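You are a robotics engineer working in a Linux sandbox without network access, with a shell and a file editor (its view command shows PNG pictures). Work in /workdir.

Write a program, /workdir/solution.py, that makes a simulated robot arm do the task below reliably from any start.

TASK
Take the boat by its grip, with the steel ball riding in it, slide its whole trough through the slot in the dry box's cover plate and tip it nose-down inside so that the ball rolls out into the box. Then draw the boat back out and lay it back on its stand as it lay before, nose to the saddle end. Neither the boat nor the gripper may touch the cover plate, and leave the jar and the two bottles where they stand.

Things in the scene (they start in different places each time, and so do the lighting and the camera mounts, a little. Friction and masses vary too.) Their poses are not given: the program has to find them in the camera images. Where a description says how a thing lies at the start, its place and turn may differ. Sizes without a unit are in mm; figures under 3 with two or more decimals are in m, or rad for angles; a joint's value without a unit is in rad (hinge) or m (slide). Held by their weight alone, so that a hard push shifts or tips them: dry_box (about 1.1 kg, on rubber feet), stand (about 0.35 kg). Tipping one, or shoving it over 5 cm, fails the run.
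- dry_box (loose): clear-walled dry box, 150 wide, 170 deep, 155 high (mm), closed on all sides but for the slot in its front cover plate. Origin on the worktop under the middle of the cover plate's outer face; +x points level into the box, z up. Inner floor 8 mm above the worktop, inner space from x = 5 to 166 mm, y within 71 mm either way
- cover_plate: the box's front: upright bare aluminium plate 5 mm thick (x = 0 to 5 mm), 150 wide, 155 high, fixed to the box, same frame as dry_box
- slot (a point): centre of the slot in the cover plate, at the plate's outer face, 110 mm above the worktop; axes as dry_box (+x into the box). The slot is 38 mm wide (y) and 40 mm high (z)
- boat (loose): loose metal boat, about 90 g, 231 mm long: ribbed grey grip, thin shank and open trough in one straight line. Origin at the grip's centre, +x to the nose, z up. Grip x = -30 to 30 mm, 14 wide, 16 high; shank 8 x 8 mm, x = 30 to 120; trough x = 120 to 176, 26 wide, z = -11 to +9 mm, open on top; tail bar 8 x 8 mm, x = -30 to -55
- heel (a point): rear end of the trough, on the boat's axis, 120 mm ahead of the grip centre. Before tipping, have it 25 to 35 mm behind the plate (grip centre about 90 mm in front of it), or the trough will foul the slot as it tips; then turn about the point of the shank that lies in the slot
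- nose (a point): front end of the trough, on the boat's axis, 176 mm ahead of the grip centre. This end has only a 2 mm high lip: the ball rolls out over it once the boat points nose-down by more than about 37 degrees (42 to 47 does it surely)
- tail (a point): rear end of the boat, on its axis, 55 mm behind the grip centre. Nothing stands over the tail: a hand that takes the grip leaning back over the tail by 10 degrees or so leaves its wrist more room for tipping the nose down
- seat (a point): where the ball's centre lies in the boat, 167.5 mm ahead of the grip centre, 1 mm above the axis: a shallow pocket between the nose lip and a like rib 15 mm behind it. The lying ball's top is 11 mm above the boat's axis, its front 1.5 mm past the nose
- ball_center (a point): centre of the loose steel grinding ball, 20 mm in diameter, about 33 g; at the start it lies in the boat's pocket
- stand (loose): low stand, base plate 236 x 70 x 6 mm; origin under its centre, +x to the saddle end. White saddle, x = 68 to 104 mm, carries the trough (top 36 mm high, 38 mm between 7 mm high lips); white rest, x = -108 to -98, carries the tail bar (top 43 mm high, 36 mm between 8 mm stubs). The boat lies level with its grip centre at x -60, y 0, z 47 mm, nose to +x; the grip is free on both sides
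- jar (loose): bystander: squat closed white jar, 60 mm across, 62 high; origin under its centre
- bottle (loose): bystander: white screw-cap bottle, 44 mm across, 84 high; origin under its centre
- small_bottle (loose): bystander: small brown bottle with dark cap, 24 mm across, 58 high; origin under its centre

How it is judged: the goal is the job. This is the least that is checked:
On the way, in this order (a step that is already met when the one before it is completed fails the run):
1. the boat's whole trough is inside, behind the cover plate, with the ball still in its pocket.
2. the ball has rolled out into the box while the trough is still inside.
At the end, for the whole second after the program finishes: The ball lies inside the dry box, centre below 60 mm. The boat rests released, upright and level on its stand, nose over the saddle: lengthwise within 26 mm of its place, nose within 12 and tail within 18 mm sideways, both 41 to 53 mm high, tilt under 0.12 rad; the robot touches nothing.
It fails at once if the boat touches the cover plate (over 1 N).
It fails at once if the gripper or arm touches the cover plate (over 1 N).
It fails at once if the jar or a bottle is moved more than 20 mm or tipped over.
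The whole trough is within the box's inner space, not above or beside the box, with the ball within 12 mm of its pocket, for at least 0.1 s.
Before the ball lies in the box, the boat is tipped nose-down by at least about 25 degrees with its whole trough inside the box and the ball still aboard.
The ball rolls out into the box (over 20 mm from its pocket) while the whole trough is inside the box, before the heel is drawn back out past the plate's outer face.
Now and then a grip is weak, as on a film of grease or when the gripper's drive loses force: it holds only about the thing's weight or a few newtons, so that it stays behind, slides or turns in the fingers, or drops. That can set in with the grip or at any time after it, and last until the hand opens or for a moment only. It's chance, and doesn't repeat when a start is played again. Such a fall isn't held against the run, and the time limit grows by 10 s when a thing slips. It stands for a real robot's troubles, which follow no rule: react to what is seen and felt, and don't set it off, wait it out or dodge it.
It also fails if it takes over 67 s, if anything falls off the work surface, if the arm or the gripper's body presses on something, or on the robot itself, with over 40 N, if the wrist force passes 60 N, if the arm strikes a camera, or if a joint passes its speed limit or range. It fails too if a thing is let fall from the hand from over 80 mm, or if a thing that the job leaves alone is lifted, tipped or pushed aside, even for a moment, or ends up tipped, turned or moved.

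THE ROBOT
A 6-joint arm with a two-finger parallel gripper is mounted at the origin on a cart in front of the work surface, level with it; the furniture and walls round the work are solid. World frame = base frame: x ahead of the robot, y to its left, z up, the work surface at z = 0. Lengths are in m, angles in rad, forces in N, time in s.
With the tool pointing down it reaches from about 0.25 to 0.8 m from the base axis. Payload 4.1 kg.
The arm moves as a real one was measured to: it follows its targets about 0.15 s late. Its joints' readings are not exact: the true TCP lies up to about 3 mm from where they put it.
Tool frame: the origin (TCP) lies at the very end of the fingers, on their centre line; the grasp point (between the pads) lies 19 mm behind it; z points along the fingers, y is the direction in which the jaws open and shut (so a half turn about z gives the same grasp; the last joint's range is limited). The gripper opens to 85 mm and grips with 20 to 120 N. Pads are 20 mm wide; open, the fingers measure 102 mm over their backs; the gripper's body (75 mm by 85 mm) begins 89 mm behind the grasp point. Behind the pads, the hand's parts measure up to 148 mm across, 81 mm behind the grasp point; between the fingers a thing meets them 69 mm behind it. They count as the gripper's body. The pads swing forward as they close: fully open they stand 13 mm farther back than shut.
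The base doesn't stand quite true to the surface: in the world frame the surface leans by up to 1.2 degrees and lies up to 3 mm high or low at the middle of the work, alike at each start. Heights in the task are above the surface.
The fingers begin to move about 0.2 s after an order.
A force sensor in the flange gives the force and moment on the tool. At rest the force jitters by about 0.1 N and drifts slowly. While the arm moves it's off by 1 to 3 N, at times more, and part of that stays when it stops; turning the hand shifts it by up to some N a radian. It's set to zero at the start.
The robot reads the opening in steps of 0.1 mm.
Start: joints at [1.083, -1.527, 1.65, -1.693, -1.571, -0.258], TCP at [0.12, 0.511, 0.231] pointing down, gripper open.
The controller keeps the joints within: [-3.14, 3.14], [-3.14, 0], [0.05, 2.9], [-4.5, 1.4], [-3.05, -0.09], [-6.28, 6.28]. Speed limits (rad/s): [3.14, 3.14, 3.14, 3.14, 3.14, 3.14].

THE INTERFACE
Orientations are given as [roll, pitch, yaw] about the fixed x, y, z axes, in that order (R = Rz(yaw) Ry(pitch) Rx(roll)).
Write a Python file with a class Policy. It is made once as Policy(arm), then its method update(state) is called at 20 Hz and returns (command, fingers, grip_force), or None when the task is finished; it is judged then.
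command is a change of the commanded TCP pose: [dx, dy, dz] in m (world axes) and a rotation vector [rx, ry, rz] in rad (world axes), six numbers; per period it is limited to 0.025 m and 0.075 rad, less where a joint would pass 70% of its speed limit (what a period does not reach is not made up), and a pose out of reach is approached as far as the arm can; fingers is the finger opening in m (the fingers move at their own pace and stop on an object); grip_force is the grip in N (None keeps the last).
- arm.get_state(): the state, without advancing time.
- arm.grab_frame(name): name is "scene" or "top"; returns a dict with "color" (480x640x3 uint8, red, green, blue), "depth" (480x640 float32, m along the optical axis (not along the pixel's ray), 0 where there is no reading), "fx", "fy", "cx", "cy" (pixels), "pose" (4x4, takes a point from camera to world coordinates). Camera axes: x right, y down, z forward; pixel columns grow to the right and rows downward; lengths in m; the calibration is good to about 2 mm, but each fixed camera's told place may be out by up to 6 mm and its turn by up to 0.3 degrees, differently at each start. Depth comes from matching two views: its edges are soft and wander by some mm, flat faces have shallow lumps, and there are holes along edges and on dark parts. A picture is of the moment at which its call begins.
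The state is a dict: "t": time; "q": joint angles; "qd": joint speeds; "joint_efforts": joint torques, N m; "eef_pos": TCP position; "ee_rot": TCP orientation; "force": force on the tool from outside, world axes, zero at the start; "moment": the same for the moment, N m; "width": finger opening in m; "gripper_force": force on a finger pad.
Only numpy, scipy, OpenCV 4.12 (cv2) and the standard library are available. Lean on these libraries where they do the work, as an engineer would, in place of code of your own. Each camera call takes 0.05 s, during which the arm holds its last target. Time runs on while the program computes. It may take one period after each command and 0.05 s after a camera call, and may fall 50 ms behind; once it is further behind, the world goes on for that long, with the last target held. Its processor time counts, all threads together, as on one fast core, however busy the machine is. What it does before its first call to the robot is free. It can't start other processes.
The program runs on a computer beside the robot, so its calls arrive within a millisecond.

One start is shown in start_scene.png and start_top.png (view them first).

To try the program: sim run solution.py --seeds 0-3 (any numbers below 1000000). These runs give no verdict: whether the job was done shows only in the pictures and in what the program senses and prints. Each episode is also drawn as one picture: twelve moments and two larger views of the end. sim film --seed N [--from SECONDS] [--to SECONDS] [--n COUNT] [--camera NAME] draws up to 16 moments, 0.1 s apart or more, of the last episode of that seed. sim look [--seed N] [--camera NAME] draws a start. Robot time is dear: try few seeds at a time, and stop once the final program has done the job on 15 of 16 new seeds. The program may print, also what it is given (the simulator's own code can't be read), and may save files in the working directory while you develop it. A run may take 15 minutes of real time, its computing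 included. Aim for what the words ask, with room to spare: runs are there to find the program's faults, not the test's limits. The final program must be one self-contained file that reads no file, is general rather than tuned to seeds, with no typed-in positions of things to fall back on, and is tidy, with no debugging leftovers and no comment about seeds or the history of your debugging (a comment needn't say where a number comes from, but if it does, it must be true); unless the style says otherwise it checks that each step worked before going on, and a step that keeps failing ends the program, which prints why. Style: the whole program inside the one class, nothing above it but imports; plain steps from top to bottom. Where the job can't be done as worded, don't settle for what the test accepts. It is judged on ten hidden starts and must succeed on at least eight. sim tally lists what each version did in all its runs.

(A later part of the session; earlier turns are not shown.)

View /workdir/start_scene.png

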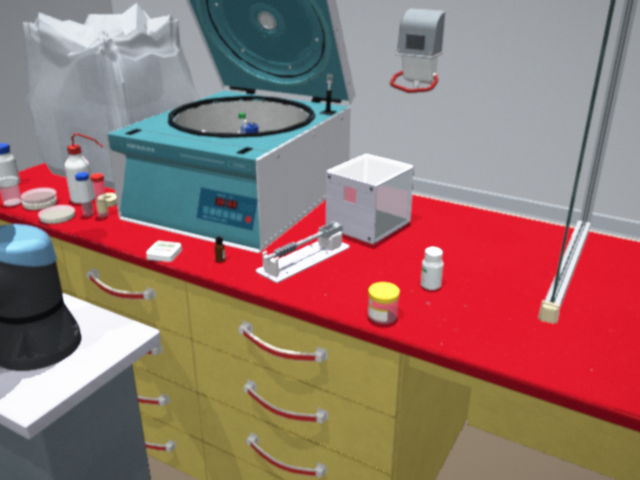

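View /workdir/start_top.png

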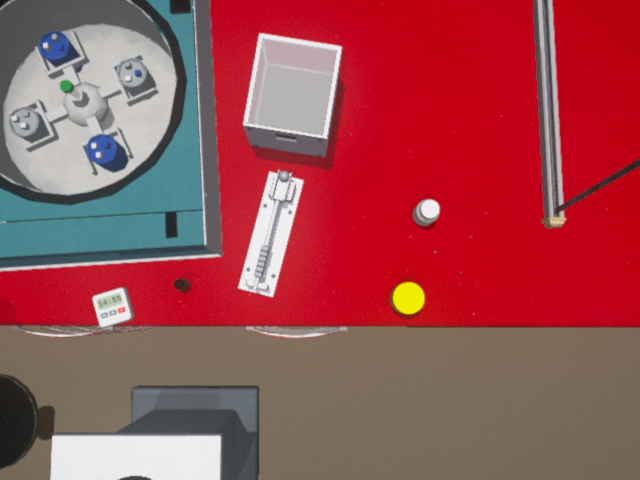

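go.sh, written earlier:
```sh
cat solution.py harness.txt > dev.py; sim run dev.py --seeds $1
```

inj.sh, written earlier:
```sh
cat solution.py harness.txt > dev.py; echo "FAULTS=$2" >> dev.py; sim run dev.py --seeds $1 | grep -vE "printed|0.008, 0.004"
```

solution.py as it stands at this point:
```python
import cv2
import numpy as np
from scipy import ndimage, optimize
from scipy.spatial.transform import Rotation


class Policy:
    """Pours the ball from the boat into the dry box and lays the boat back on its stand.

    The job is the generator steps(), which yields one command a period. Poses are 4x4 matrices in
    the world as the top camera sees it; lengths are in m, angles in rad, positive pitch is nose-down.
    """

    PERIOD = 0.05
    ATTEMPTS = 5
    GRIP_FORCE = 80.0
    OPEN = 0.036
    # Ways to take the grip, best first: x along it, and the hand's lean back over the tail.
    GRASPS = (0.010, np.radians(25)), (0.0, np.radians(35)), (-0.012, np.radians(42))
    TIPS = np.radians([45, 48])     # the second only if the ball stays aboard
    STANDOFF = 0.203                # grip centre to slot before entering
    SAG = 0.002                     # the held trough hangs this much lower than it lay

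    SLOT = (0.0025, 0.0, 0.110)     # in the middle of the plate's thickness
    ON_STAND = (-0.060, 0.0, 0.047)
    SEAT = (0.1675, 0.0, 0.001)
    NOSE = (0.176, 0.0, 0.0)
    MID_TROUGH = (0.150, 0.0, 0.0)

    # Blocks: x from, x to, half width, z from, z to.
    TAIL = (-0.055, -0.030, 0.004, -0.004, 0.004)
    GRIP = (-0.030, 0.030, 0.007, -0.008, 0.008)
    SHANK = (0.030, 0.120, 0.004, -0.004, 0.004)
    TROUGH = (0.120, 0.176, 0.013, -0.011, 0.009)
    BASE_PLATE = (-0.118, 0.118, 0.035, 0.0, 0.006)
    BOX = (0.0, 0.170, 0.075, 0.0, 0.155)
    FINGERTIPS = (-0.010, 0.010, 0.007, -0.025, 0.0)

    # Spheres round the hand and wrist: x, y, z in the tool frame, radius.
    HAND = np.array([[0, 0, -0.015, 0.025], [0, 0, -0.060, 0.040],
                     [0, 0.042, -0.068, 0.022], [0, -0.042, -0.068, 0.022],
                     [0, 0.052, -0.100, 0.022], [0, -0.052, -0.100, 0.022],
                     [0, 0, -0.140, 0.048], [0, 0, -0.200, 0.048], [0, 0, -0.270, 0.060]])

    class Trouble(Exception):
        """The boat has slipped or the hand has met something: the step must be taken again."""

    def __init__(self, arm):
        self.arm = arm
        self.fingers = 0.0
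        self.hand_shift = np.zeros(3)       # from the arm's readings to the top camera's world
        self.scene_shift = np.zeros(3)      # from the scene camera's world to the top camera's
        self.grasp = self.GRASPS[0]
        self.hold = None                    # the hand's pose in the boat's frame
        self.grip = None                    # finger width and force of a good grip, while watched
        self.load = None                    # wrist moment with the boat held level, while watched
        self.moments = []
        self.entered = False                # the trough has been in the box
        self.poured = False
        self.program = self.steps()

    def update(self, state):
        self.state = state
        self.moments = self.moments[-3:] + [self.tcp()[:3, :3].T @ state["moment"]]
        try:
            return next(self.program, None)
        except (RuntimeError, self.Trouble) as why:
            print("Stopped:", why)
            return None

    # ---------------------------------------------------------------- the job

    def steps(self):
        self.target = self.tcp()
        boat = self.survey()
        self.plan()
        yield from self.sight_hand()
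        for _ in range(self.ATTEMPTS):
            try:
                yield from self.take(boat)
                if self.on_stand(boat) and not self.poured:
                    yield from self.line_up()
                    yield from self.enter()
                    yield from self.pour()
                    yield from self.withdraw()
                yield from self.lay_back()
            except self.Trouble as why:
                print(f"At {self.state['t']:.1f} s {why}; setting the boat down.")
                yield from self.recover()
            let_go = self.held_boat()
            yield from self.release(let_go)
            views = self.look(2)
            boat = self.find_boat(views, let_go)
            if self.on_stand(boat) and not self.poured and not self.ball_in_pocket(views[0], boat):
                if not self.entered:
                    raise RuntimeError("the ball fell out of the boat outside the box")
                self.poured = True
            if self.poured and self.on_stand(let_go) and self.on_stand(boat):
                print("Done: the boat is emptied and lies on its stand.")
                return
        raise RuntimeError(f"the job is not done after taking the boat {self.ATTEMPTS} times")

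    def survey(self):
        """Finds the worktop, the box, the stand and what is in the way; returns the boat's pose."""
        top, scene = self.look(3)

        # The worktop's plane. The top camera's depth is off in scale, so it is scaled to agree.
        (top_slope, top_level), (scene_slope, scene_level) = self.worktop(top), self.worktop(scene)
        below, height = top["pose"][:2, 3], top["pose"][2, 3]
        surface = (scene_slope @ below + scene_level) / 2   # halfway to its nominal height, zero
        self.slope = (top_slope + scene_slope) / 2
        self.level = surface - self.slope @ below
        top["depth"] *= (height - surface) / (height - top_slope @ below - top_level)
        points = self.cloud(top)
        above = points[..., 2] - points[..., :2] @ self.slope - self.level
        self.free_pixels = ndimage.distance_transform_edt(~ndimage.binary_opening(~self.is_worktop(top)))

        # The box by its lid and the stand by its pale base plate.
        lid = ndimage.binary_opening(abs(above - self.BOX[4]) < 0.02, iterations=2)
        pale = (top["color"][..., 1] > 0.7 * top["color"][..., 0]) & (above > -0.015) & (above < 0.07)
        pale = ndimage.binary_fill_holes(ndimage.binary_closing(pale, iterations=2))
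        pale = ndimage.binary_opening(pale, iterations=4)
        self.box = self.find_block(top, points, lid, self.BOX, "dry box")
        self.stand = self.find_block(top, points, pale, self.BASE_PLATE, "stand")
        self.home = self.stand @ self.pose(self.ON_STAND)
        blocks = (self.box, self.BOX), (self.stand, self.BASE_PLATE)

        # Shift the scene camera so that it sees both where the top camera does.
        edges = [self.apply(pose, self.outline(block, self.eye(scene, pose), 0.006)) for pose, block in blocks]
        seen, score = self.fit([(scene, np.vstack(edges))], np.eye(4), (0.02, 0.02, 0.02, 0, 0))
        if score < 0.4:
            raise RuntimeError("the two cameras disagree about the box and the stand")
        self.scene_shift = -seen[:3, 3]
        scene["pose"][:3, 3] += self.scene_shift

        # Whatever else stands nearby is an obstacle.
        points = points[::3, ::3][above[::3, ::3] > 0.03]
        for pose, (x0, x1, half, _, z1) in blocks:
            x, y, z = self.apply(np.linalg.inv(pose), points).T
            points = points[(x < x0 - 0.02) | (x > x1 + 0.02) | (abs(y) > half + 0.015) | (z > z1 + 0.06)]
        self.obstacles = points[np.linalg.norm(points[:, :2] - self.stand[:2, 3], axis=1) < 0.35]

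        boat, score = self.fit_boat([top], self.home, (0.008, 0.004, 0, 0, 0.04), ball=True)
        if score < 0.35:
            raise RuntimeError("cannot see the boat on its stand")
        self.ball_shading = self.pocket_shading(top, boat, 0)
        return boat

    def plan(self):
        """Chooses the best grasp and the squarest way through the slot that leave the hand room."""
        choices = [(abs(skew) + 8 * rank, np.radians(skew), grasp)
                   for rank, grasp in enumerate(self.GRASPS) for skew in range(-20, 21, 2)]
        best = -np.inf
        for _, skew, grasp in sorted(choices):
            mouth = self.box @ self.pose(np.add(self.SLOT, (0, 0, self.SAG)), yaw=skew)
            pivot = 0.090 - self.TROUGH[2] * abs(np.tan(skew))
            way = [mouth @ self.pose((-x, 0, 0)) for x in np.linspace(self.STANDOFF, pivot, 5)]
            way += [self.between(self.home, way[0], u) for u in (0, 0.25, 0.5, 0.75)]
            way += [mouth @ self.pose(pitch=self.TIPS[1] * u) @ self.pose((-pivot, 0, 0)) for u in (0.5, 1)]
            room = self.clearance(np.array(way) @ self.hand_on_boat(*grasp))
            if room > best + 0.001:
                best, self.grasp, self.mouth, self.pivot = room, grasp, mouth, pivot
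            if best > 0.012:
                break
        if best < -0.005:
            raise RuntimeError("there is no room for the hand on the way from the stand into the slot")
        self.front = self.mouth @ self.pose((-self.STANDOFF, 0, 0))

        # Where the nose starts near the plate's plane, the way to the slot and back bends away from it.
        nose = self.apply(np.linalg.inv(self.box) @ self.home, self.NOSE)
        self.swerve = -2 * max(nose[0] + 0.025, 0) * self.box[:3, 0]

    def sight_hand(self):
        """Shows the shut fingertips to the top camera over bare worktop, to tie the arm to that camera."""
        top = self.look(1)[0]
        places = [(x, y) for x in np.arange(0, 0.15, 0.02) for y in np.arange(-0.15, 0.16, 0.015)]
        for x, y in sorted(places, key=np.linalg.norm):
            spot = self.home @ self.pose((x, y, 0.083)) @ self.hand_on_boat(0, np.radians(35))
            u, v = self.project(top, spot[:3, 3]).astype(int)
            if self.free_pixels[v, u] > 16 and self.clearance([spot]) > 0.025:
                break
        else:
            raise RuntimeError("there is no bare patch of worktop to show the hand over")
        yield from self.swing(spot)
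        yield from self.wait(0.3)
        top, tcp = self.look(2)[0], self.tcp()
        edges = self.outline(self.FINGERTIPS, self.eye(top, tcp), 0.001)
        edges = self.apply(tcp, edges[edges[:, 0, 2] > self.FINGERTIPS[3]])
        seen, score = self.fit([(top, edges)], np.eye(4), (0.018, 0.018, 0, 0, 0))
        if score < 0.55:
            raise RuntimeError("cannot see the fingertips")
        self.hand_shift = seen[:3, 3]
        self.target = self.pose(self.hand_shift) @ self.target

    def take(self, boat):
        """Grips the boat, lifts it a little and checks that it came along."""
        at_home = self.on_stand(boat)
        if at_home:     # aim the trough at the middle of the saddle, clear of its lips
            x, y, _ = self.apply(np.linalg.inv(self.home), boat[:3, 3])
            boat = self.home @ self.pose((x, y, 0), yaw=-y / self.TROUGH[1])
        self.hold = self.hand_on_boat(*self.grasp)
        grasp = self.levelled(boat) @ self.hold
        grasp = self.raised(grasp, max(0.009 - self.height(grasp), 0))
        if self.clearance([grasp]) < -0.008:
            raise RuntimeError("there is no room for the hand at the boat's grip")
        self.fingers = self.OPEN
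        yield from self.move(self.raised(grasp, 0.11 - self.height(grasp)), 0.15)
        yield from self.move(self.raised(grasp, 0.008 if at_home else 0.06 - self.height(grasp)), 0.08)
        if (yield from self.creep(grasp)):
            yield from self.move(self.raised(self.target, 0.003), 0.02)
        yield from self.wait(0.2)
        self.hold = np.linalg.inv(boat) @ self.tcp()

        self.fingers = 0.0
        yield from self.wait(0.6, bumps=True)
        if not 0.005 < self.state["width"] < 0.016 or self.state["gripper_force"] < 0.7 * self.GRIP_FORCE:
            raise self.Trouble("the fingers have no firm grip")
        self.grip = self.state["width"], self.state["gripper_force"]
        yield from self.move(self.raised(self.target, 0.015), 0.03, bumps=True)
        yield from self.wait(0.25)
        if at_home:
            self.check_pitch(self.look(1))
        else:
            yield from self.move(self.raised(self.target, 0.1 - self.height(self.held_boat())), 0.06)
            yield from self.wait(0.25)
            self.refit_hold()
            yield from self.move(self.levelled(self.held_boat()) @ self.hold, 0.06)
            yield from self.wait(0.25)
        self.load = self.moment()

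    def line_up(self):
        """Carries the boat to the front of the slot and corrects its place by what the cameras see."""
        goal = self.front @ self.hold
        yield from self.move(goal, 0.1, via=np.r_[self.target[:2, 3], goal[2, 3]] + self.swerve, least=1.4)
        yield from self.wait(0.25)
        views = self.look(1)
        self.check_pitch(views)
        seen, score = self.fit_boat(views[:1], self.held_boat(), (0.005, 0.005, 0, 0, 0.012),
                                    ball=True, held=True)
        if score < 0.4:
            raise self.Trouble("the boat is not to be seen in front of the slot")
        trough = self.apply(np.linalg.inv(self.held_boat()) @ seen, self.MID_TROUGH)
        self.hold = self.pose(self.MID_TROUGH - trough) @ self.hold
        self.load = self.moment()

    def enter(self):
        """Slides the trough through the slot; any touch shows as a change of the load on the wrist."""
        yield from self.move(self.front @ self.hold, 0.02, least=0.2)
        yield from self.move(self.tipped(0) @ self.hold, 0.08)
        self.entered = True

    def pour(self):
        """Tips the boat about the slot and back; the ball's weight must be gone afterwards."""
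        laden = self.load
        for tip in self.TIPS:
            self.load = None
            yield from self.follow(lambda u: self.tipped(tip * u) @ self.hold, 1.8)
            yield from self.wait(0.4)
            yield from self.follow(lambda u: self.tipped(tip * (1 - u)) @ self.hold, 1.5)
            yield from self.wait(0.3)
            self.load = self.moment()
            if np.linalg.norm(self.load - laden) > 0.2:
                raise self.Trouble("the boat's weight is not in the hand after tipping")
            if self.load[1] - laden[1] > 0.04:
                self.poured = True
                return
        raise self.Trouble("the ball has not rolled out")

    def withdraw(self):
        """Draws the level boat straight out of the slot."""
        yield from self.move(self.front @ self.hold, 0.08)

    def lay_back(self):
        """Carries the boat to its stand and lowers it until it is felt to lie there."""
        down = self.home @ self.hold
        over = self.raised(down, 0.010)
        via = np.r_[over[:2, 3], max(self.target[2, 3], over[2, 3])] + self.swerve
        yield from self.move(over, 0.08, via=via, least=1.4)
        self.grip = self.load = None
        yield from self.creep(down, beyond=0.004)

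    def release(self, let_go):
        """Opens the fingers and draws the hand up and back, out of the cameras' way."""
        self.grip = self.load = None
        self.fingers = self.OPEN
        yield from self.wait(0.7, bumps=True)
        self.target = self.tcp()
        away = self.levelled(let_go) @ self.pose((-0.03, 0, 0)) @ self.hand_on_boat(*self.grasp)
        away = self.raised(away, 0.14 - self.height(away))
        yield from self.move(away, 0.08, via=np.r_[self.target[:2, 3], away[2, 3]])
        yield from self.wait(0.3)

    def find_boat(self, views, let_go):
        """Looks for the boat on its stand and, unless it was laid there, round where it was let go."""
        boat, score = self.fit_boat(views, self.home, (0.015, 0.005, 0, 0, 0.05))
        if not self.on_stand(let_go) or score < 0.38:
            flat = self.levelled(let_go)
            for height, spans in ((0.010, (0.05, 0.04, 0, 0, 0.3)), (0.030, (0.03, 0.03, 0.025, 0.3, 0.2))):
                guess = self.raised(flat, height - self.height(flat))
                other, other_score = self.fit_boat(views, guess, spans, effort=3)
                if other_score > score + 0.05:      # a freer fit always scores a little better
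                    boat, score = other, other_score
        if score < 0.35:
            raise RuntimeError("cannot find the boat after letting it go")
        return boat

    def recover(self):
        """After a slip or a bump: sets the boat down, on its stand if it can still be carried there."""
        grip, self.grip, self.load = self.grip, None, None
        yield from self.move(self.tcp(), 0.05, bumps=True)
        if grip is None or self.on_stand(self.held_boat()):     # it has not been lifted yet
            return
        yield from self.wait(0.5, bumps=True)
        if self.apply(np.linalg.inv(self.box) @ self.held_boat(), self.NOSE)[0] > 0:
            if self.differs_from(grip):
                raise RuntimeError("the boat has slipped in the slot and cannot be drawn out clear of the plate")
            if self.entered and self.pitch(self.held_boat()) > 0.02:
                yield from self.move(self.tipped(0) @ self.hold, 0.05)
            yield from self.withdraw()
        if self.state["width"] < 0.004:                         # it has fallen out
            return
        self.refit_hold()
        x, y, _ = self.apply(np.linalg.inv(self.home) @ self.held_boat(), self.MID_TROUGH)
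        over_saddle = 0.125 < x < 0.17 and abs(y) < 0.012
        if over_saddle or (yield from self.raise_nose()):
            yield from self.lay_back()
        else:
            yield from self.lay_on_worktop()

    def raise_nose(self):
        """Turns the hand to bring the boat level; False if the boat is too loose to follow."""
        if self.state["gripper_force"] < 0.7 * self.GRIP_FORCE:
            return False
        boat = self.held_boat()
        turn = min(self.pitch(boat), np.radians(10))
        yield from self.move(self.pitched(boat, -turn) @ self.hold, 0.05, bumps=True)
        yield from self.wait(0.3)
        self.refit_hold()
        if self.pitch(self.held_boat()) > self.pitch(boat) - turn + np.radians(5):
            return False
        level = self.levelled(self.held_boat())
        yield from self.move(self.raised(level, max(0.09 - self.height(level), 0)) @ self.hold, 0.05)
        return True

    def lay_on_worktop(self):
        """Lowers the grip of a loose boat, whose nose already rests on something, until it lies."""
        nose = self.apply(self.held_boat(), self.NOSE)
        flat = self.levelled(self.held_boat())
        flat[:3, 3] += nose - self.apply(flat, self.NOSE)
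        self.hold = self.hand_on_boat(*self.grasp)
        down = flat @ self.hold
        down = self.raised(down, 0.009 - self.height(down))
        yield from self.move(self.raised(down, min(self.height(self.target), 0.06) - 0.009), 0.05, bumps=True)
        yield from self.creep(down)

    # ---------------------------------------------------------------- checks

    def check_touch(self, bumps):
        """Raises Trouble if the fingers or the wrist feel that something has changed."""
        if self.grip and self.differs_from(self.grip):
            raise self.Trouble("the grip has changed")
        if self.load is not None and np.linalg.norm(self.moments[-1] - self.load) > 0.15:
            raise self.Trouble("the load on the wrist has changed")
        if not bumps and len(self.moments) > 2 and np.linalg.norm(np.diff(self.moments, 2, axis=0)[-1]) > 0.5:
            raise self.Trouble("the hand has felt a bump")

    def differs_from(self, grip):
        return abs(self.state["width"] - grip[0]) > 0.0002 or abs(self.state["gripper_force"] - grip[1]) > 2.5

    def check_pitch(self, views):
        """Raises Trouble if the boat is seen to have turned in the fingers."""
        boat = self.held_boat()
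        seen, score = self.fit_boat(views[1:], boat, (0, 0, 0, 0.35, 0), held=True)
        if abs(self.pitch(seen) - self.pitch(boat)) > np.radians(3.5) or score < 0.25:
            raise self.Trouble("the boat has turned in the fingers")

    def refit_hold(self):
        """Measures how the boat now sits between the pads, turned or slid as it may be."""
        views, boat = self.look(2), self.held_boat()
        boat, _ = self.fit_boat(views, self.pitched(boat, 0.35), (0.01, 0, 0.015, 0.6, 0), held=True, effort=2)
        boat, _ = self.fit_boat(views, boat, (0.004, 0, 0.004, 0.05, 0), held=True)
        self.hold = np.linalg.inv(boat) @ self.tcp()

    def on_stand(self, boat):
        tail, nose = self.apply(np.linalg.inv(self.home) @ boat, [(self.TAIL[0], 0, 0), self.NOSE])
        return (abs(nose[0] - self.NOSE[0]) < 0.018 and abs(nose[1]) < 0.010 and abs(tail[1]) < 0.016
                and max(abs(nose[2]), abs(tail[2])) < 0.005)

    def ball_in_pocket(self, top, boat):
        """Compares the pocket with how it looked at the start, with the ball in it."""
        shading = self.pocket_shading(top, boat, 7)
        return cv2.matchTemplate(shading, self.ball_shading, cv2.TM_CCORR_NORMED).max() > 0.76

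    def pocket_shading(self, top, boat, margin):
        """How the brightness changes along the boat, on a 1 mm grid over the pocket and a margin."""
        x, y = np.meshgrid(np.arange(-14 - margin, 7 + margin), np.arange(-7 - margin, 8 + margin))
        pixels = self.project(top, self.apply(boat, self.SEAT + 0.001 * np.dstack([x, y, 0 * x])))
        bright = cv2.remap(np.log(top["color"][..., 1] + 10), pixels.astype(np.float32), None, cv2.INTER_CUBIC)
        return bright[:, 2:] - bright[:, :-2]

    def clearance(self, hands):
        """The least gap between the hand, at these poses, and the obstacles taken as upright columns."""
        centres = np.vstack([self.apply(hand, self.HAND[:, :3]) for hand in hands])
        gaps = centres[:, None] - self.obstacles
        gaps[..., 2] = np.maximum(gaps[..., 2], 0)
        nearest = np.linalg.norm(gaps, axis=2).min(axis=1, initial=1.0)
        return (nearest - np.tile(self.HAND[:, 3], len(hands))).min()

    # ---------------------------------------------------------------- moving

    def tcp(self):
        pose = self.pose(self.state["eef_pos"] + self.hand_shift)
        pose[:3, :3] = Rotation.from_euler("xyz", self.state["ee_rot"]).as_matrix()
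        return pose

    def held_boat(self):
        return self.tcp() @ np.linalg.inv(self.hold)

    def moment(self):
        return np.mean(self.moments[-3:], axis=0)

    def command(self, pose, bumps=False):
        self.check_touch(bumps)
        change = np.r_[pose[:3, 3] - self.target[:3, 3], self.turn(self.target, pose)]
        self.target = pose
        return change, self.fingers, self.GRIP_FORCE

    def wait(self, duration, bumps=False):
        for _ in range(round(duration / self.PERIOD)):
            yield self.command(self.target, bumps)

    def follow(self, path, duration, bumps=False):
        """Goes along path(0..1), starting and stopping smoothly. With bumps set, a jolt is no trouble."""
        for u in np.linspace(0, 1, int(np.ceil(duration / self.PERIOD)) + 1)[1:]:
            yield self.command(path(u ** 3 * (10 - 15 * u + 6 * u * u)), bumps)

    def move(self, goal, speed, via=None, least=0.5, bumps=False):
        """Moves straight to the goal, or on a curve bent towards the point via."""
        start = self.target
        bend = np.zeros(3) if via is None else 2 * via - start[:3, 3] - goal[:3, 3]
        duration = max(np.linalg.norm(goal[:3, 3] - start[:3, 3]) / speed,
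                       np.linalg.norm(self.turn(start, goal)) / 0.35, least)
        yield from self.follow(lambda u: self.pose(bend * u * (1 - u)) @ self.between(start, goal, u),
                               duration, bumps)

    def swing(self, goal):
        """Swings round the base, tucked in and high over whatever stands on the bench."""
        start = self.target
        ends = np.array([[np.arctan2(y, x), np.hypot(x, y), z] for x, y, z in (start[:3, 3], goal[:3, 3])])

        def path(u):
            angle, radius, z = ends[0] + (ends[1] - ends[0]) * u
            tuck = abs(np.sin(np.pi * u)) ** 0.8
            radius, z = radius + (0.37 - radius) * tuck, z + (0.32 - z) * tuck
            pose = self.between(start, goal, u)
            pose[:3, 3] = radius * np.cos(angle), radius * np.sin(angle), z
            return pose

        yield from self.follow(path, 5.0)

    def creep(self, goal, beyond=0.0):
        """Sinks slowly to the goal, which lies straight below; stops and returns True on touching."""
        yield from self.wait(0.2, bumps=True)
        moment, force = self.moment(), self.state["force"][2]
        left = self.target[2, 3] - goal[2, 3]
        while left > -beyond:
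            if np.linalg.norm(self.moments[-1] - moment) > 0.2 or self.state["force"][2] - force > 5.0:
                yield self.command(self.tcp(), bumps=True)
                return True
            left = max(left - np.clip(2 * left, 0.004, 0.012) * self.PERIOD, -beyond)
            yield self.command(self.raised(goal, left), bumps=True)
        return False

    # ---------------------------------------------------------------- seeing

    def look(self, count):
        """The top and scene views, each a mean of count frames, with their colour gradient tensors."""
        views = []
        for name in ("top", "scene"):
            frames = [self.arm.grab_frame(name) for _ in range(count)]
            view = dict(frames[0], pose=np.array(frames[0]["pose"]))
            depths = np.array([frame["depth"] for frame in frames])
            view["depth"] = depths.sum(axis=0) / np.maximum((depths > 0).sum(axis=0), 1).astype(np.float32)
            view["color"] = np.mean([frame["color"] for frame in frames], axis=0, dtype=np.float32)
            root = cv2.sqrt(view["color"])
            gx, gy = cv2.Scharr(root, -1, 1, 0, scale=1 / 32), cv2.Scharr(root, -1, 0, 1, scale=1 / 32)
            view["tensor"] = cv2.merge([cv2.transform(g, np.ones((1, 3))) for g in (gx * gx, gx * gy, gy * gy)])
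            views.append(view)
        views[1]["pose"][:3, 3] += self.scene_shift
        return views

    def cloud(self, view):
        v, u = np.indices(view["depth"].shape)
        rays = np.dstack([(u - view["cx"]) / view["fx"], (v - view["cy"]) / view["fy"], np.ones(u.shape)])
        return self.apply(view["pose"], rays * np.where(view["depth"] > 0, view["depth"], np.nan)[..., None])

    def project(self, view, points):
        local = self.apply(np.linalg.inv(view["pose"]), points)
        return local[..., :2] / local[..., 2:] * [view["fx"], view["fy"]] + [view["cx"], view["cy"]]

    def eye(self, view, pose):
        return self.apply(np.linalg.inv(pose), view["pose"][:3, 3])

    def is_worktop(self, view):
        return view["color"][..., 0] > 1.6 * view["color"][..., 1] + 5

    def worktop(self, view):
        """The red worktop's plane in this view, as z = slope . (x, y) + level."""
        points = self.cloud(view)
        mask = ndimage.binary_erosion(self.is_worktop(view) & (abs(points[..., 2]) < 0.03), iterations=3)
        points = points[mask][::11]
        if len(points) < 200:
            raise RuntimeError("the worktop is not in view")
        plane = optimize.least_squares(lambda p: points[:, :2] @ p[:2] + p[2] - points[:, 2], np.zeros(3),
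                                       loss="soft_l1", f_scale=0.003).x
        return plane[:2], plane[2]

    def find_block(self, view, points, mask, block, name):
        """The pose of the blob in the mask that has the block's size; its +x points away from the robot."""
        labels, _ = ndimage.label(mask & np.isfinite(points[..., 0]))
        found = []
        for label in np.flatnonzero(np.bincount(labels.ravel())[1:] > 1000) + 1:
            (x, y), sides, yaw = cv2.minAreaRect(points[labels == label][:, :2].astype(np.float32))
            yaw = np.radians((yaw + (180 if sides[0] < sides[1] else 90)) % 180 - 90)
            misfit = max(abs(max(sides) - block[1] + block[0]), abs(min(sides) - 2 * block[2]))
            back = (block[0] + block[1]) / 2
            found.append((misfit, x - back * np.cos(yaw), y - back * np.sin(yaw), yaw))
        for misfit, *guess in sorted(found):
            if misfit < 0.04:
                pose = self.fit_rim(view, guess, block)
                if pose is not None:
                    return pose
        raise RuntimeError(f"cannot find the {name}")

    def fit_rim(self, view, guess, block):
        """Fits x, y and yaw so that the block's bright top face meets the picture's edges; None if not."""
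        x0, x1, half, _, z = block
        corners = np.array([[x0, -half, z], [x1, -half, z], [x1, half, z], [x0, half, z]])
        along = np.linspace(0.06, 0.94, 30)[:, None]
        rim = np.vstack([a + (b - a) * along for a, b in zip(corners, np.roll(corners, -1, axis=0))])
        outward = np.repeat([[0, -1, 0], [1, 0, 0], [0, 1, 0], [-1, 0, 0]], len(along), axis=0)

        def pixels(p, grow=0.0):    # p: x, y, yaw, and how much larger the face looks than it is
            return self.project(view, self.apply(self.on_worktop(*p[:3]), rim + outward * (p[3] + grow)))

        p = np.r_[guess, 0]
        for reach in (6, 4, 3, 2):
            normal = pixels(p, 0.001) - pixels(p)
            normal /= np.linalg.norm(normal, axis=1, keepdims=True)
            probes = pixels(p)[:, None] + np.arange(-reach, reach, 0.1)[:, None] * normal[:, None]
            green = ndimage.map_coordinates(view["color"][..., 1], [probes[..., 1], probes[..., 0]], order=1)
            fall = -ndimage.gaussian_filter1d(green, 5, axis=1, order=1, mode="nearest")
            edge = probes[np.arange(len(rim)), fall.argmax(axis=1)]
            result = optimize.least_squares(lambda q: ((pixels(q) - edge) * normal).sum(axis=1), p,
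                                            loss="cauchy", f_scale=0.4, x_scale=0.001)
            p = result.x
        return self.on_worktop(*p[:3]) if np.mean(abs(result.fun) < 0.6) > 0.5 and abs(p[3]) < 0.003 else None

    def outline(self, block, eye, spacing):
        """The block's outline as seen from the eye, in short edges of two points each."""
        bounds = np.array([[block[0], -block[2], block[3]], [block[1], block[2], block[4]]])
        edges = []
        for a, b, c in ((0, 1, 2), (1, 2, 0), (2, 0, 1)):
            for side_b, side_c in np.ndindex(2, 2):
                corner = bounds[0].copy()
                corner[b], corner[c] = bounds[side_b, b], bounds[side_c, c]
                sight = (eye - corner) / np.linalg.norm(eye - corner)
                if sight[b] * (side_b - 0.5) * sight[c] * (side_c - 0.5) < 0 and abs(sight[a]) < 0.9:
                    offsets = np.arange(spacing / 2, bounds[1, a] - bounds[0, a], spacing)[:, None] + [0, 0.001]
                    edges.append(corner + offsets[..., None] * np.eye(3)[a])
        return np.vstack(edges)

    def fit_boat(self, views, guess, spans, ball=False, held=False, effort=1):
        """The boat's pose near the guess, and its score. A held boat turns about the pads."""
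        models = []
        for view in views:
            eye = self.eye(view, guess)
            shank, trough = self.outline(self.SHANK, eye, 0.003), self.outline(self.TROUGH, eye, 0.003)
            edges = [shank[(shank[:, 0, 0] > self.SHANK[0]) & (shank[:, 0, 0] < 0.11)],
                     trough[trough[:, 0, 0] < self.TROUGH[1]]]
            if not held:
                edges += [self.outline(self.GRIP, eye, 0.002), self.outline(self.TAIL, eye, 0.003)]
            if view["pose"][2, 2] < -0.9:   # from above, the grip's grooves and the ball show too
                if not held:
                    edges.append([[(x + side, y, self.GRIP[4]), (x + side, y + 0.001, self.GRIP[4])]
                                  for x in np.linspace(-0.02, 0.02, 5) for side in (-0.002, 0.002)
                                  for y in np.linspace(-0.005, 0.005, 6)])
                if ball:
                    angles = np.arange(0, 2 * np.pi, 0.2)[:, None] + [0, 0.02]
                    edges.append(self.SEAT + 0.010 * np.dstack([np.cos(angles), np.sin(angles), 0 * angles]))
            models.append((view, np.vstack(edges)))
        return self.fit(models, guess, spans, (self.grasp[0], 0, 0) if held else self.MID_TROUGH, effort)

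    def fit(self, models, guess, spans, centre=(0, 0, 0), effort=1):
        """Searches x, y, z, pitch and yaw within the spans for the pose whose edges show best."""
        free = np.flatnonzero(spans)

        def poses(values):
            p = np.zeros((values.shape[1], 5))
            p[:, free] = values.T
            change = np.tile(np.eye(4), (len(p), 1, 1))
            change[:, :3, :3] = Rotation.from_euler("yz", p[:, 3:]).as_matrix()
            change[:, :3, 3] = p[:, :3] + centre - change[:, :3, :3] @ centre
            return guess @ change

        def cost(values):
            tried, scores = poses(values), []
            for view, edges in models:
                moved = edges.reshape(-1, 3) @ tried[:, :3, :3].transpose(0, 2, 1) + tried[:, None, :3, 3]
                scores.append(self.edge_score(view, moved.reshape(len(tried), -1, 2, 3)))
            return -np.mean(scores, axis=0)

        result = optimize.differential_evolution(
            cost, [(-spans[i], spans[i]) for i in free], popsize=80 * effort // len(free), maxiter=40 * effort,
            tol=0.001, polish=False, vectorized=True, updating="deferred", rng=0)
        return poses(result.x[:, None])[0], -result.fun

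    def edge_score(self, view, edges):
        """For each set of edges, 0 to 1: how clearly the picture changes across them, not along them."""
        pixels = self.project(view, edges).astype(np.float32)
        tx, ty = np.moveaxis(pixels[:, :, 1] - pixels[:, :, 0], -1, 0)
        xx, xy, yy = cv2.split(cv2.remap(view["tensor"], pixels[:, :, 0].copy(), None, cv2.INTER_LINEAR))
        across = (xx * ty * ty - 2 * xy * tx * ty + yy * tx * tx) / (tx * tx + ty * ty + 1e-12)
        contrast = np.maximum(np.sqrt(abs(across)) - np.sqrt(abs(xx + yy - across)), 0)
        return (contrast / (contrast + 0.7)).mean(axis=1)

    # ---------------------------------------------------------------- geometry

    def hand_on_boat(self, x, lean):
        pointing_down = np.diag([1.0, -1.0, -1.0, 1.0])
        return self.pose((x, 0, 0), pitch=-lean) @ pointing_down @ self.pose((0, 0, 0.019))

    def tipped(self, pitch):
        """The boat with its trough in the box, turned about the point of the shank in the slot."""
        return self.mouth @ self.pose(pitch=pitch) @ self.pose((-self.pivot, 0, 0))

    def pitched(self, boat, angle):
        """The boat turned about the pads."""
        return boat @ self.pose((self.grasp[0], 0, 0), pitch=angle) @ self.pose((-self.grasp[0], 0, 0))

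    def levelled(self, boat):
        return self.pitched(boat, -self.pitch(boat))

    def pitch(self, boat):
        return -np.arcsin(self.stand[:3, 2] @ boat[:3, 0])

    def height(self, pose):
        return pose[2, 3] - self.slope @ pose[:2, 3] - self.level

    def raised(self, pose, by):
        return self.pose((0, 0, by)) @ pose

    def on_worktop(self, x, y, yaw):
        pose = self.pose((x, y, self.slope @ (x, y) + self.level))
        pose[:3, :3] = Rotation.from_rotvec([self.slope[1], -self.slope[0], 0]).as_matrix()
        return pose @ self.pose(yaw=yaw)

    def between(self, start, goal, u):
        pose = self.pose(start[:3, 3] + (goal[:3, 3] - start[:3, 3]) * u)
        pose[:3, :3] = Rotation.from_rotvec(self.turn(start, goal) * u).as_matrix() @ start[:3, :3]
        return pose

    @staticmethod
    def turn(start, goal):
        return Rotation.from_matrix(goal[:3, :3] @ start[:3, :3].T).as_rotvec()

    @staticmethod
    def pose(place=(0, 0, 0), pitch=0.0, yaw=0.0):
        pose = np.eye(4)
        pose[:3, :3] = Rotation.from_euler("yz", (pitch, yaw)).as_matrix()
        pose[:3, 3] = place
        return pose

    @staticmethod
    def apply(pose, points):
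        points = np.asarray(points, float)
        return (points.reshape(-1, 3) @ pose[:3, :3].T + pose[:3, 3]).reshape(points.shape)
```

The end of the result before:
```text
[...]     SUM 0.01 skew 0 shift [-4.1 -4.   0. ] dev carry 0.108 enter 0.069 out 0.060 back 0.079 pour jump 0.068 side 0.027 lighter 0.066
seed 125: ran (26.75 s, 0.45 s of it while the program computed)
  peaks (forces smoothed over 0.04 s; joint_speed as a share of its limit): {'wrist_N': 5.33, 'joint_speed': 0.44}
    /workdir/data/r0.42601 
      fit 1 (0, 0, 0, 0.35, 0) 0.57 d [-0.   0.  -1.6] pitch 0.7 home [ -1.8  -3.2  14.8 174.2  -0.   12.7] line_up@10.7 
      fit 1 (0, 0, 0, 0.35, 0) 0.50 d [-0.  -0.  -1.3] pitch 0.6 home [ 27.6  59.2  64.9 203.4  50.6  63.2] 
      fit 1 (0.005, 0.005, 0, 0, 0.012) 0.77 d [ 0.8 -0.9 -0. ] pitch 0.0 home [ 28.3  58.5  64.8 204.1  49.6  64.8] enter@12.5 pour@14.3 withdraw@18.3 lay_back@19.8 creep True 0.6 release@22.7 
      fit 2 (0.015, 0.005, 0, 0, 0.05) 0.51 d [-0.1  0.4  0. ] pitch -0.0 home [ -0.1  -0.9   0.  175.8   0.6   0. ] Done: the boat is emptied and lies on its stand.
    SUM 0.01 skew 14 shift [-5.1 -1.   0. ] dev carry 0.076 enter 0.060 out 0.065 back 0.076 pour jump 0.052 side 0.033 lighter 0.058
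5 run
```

```bash
cd /workdir; python3 - <<'E'
s=open('solution.py').read()
def rep(a,b,n=1):
    global s
    assert s.count(a)==n,(a,s.count(a))
    s=s.replace(a,b)
a=s.index("    def follow");b=s.index("    def swing")
s=s[:a]+'''    def follow(self, path, duration, bumps=False):
        """Goes along path(0..1), starting and stopping smoothly. With bumps set, a jolt is no trouble."""
        for u in self.ease(int(np.ceil(duration / self.PERIOD)))[1:]:
            yield self.command(path(u), bumps)

    def move(self, goal, speed, via=None, least=0.5, bumps=False):
        """Moves straight to the goal, or on a curve bent towards the point via."""
        start = self.target
        bend = np.zeros(3) if via is None else 2 * via - start[:3, 3] - goal[:3, 3]

        def path(u):
            return self.pose(bend * u * (1 - u)) @ self.between(start, goal, u)

        duration = max(np.linalg.norm(goal[:3, 3] - start[:3, 3]) / speed,
                       np.linalg.norm(self.turn(start, goal)) / 0.35, least)
        if self.grip:   # gently, or the hand's own inertia would be felt as a change of load
            body = [self.apply(path(u), (0, 0, -0.13)) for u in self.ease(20)]
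            peak = 20 ** 2 * np.linalg.norm(np.diff(body, 2, axis=0), axis=1).max()
            duration = max(duration, np.sqrt(peak / self.CARRY_ACCELERATION))
        yield from self.follow(path, duration, bumps)

'''+s[b:]
rep('''    @staticmethod
    def turn''','''    @staticmethod
    def ease(count):
        u = np.linspace(0, 1, count + 1)
        return u ** 3 * (10 - 15 * u + 6 * u * u)

    @staticmethod
    def turn''')
rep("    OPEN = 0.036\n","    OPEN = 0.036\n    CARRY_ACCELERATION = 0.35\n")
rep("self.swerve, least=1.4)","self.swerve)")
rep("via=via, least=1.4)","via=via, least=1.2)")
rep("self.check_pitch(self.look(1))","self.check_pitch(self.look(1), np.radians(3.5))")
rep("self.check_pitch(views)\n","self.check_pitch(views, np.radians(4))\n")
rep("def check_pitch(self, views):","def check_pitch(self, views, limit):")
rep("> np.radians(3.5) or score","> limit or score")
rep("yield from self.move(self.tipped(0) @ self.hold, 0.05)","yield from self.move(self.tipped(0) @ self.hold, 0.05)")
open('solution.py','w').write(s)
E
sh go.sh 134,135,136,133 | grep -E "^seed.*(ran|stop)|peaks|SUM|At |Stop|Done|Error" | sed 's/.*\(At [0-9]\|Done\|Stopped\)/\1/'; sh inj.sh 23 "{'40594':('take',4.5,99,.0138)}"
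```

```text
seed 134: ran (28.01 s, 0.31 s of it while the program computed)
  peaks (forces smoothed over 0.04 s; joint_speed as a share of its limit): {'wrist_N': 4.73, 'joint_speed': 0.42}
Done: the boat is emptied and lies on its stand.
    SUM 0.01 skew 0 shift [-0.8 -8.6  0. ] dev carry 0.074 enter 0.062 out 0.069 back 0.072 pour jump 0.056 side 0.029 lighter 0.055
seed 135: ran (27.53 s, 0.28 s of it while the program computed)
  peaks (forces smoothed over 0.04 s; joint_speed as a share of its limit): {'wrist_N': 4.2, 'joint_speed': 0.48}
Done: the boat is emptied and lies on its stand.
    SUM 0.01 skew 0 shift [-4.1 -3.9  0. ] dev carry 0.069 enter 0.062 out 0.057 back 0.067 pour jump 0.085 side 0.028 lighter 0.054
seed 136: ran (26.74 s, 0.29 s of it while the program computed)
  peaks (forces smoothed over 0.04 s; joint_speed as a share of its limit): {'wrist_N': 4.24, 'joint_speed': 0.49}
Done: the boat is emptied and lies on its stand.
    SUM 0.01 skew 0 shift [3.3 6.8 0. ] dev carry 0.090 enter 0.065 out 0.085 back 0.068 pour jump 0.060 side 0.067 lighter 0.040
seed 133: ran (26.07 s, 0.33 s of it while the program computed)
  peaks (forces smoothed over 0.04 s; joint_speed as a share of its limit): {'wrist_N': 4.18, 'joint_speed': 0.5}
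Done: the boat is emptied and lies on its stand.
    SUM 0.01 skew 4 shift [2.8 2.3 0. ] dev carry 0.046 enter 0.070 out 0.081 back 0.059 pour jump 0.089 side 0.097 lighter 0.075
seed 23: ran (38.18 s, 1.03 s of it while the program computed)
  peaks (forces smoothed over 0.04 s; joint_speed as a share of its limit): {'wrist_N': 3.11, 'joint_speed': 0.5}
    /workdir/data/r0.40594 
      fit 1 (0, 0, 0, 0.35, 0) 0.56 d [-0.   0.  -1.4] pitch 0.5 home [  0.7   0.3  14.6 176.7  -0.   13. ] line_up@11.0 At 11.2 s the grip has changed; setting the boat down.
    recover@11.2 
      fit 2 (0.01, 0, 0.015, 0.6, 0) 0.50 d [-5.7 -0.  42.5] pitch 4.5 home [  0.5   0.3  12.7 176.   -0.1  -1.1] 
      fit 2 (0.004, 0, 0.004, 0.05, 0) 0.50 d [ 0.4 -0.  -0.2] pitch 4.6 home [  1.    0.3  12.8 176.4  -0.1  -1.4] lay_back@12.2 creep True -0.5 release@15.6 
      fit 2 (0.015, 0.005, 0, 0, 0.05) 0.47 d [-0.5  3.7  0. ] pitch -0.0 home [ -0.5   0.2   0.  175.5   4.3   0. ] ball 0.93 take@18.0 creep False 0.5 
      fit 1 (0, 0, 0, 0.35, 0) 0.57 d [-0.  -0.  -1.3] pitch 0.5 home [ -0.6   0.2  14.6 175.4  -0.   13.1] line_up@22.6 
      fit 1 (0, 0, 0, 0.35, 0) 0.46 d [-0.  -0.  -2.7] pitch 1.0 home [ 22.7 -36.6  64.6 192.9   7.9  61.5] 
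      fit 1 (0.005, 0.005, 0, 0, 0.012) 0.56 d [-0.  -2.6 -0. ] pitch 0.0 home [ 23.  -38.   64.8 193.6   5.2  64.7] enter@24.2 pour@26.1 withdraw@30.1 lay_back@31.6 creep True 1.4 release@34.2 
      fit 2 (0.015, 0.005, 0, 0, 0.05) 0.48 d [-0.1 -0.2  0. ] pitch 0.0 home [ -0.1   2.2   0.  175.9  -0.7   0. ] Done: the boat is emptied and lies on its stand.
    SUM -0.012 skew 14 shift [ 0.5 -3.2  0. ] dev carry 0.061 enter 0.061 out 0.062 back 0.088 pour jump 0.102 side 0.172 lighter 0.085
seed 23 drawn, picture: /workdir/pics/film_98_23.png
1 run
```

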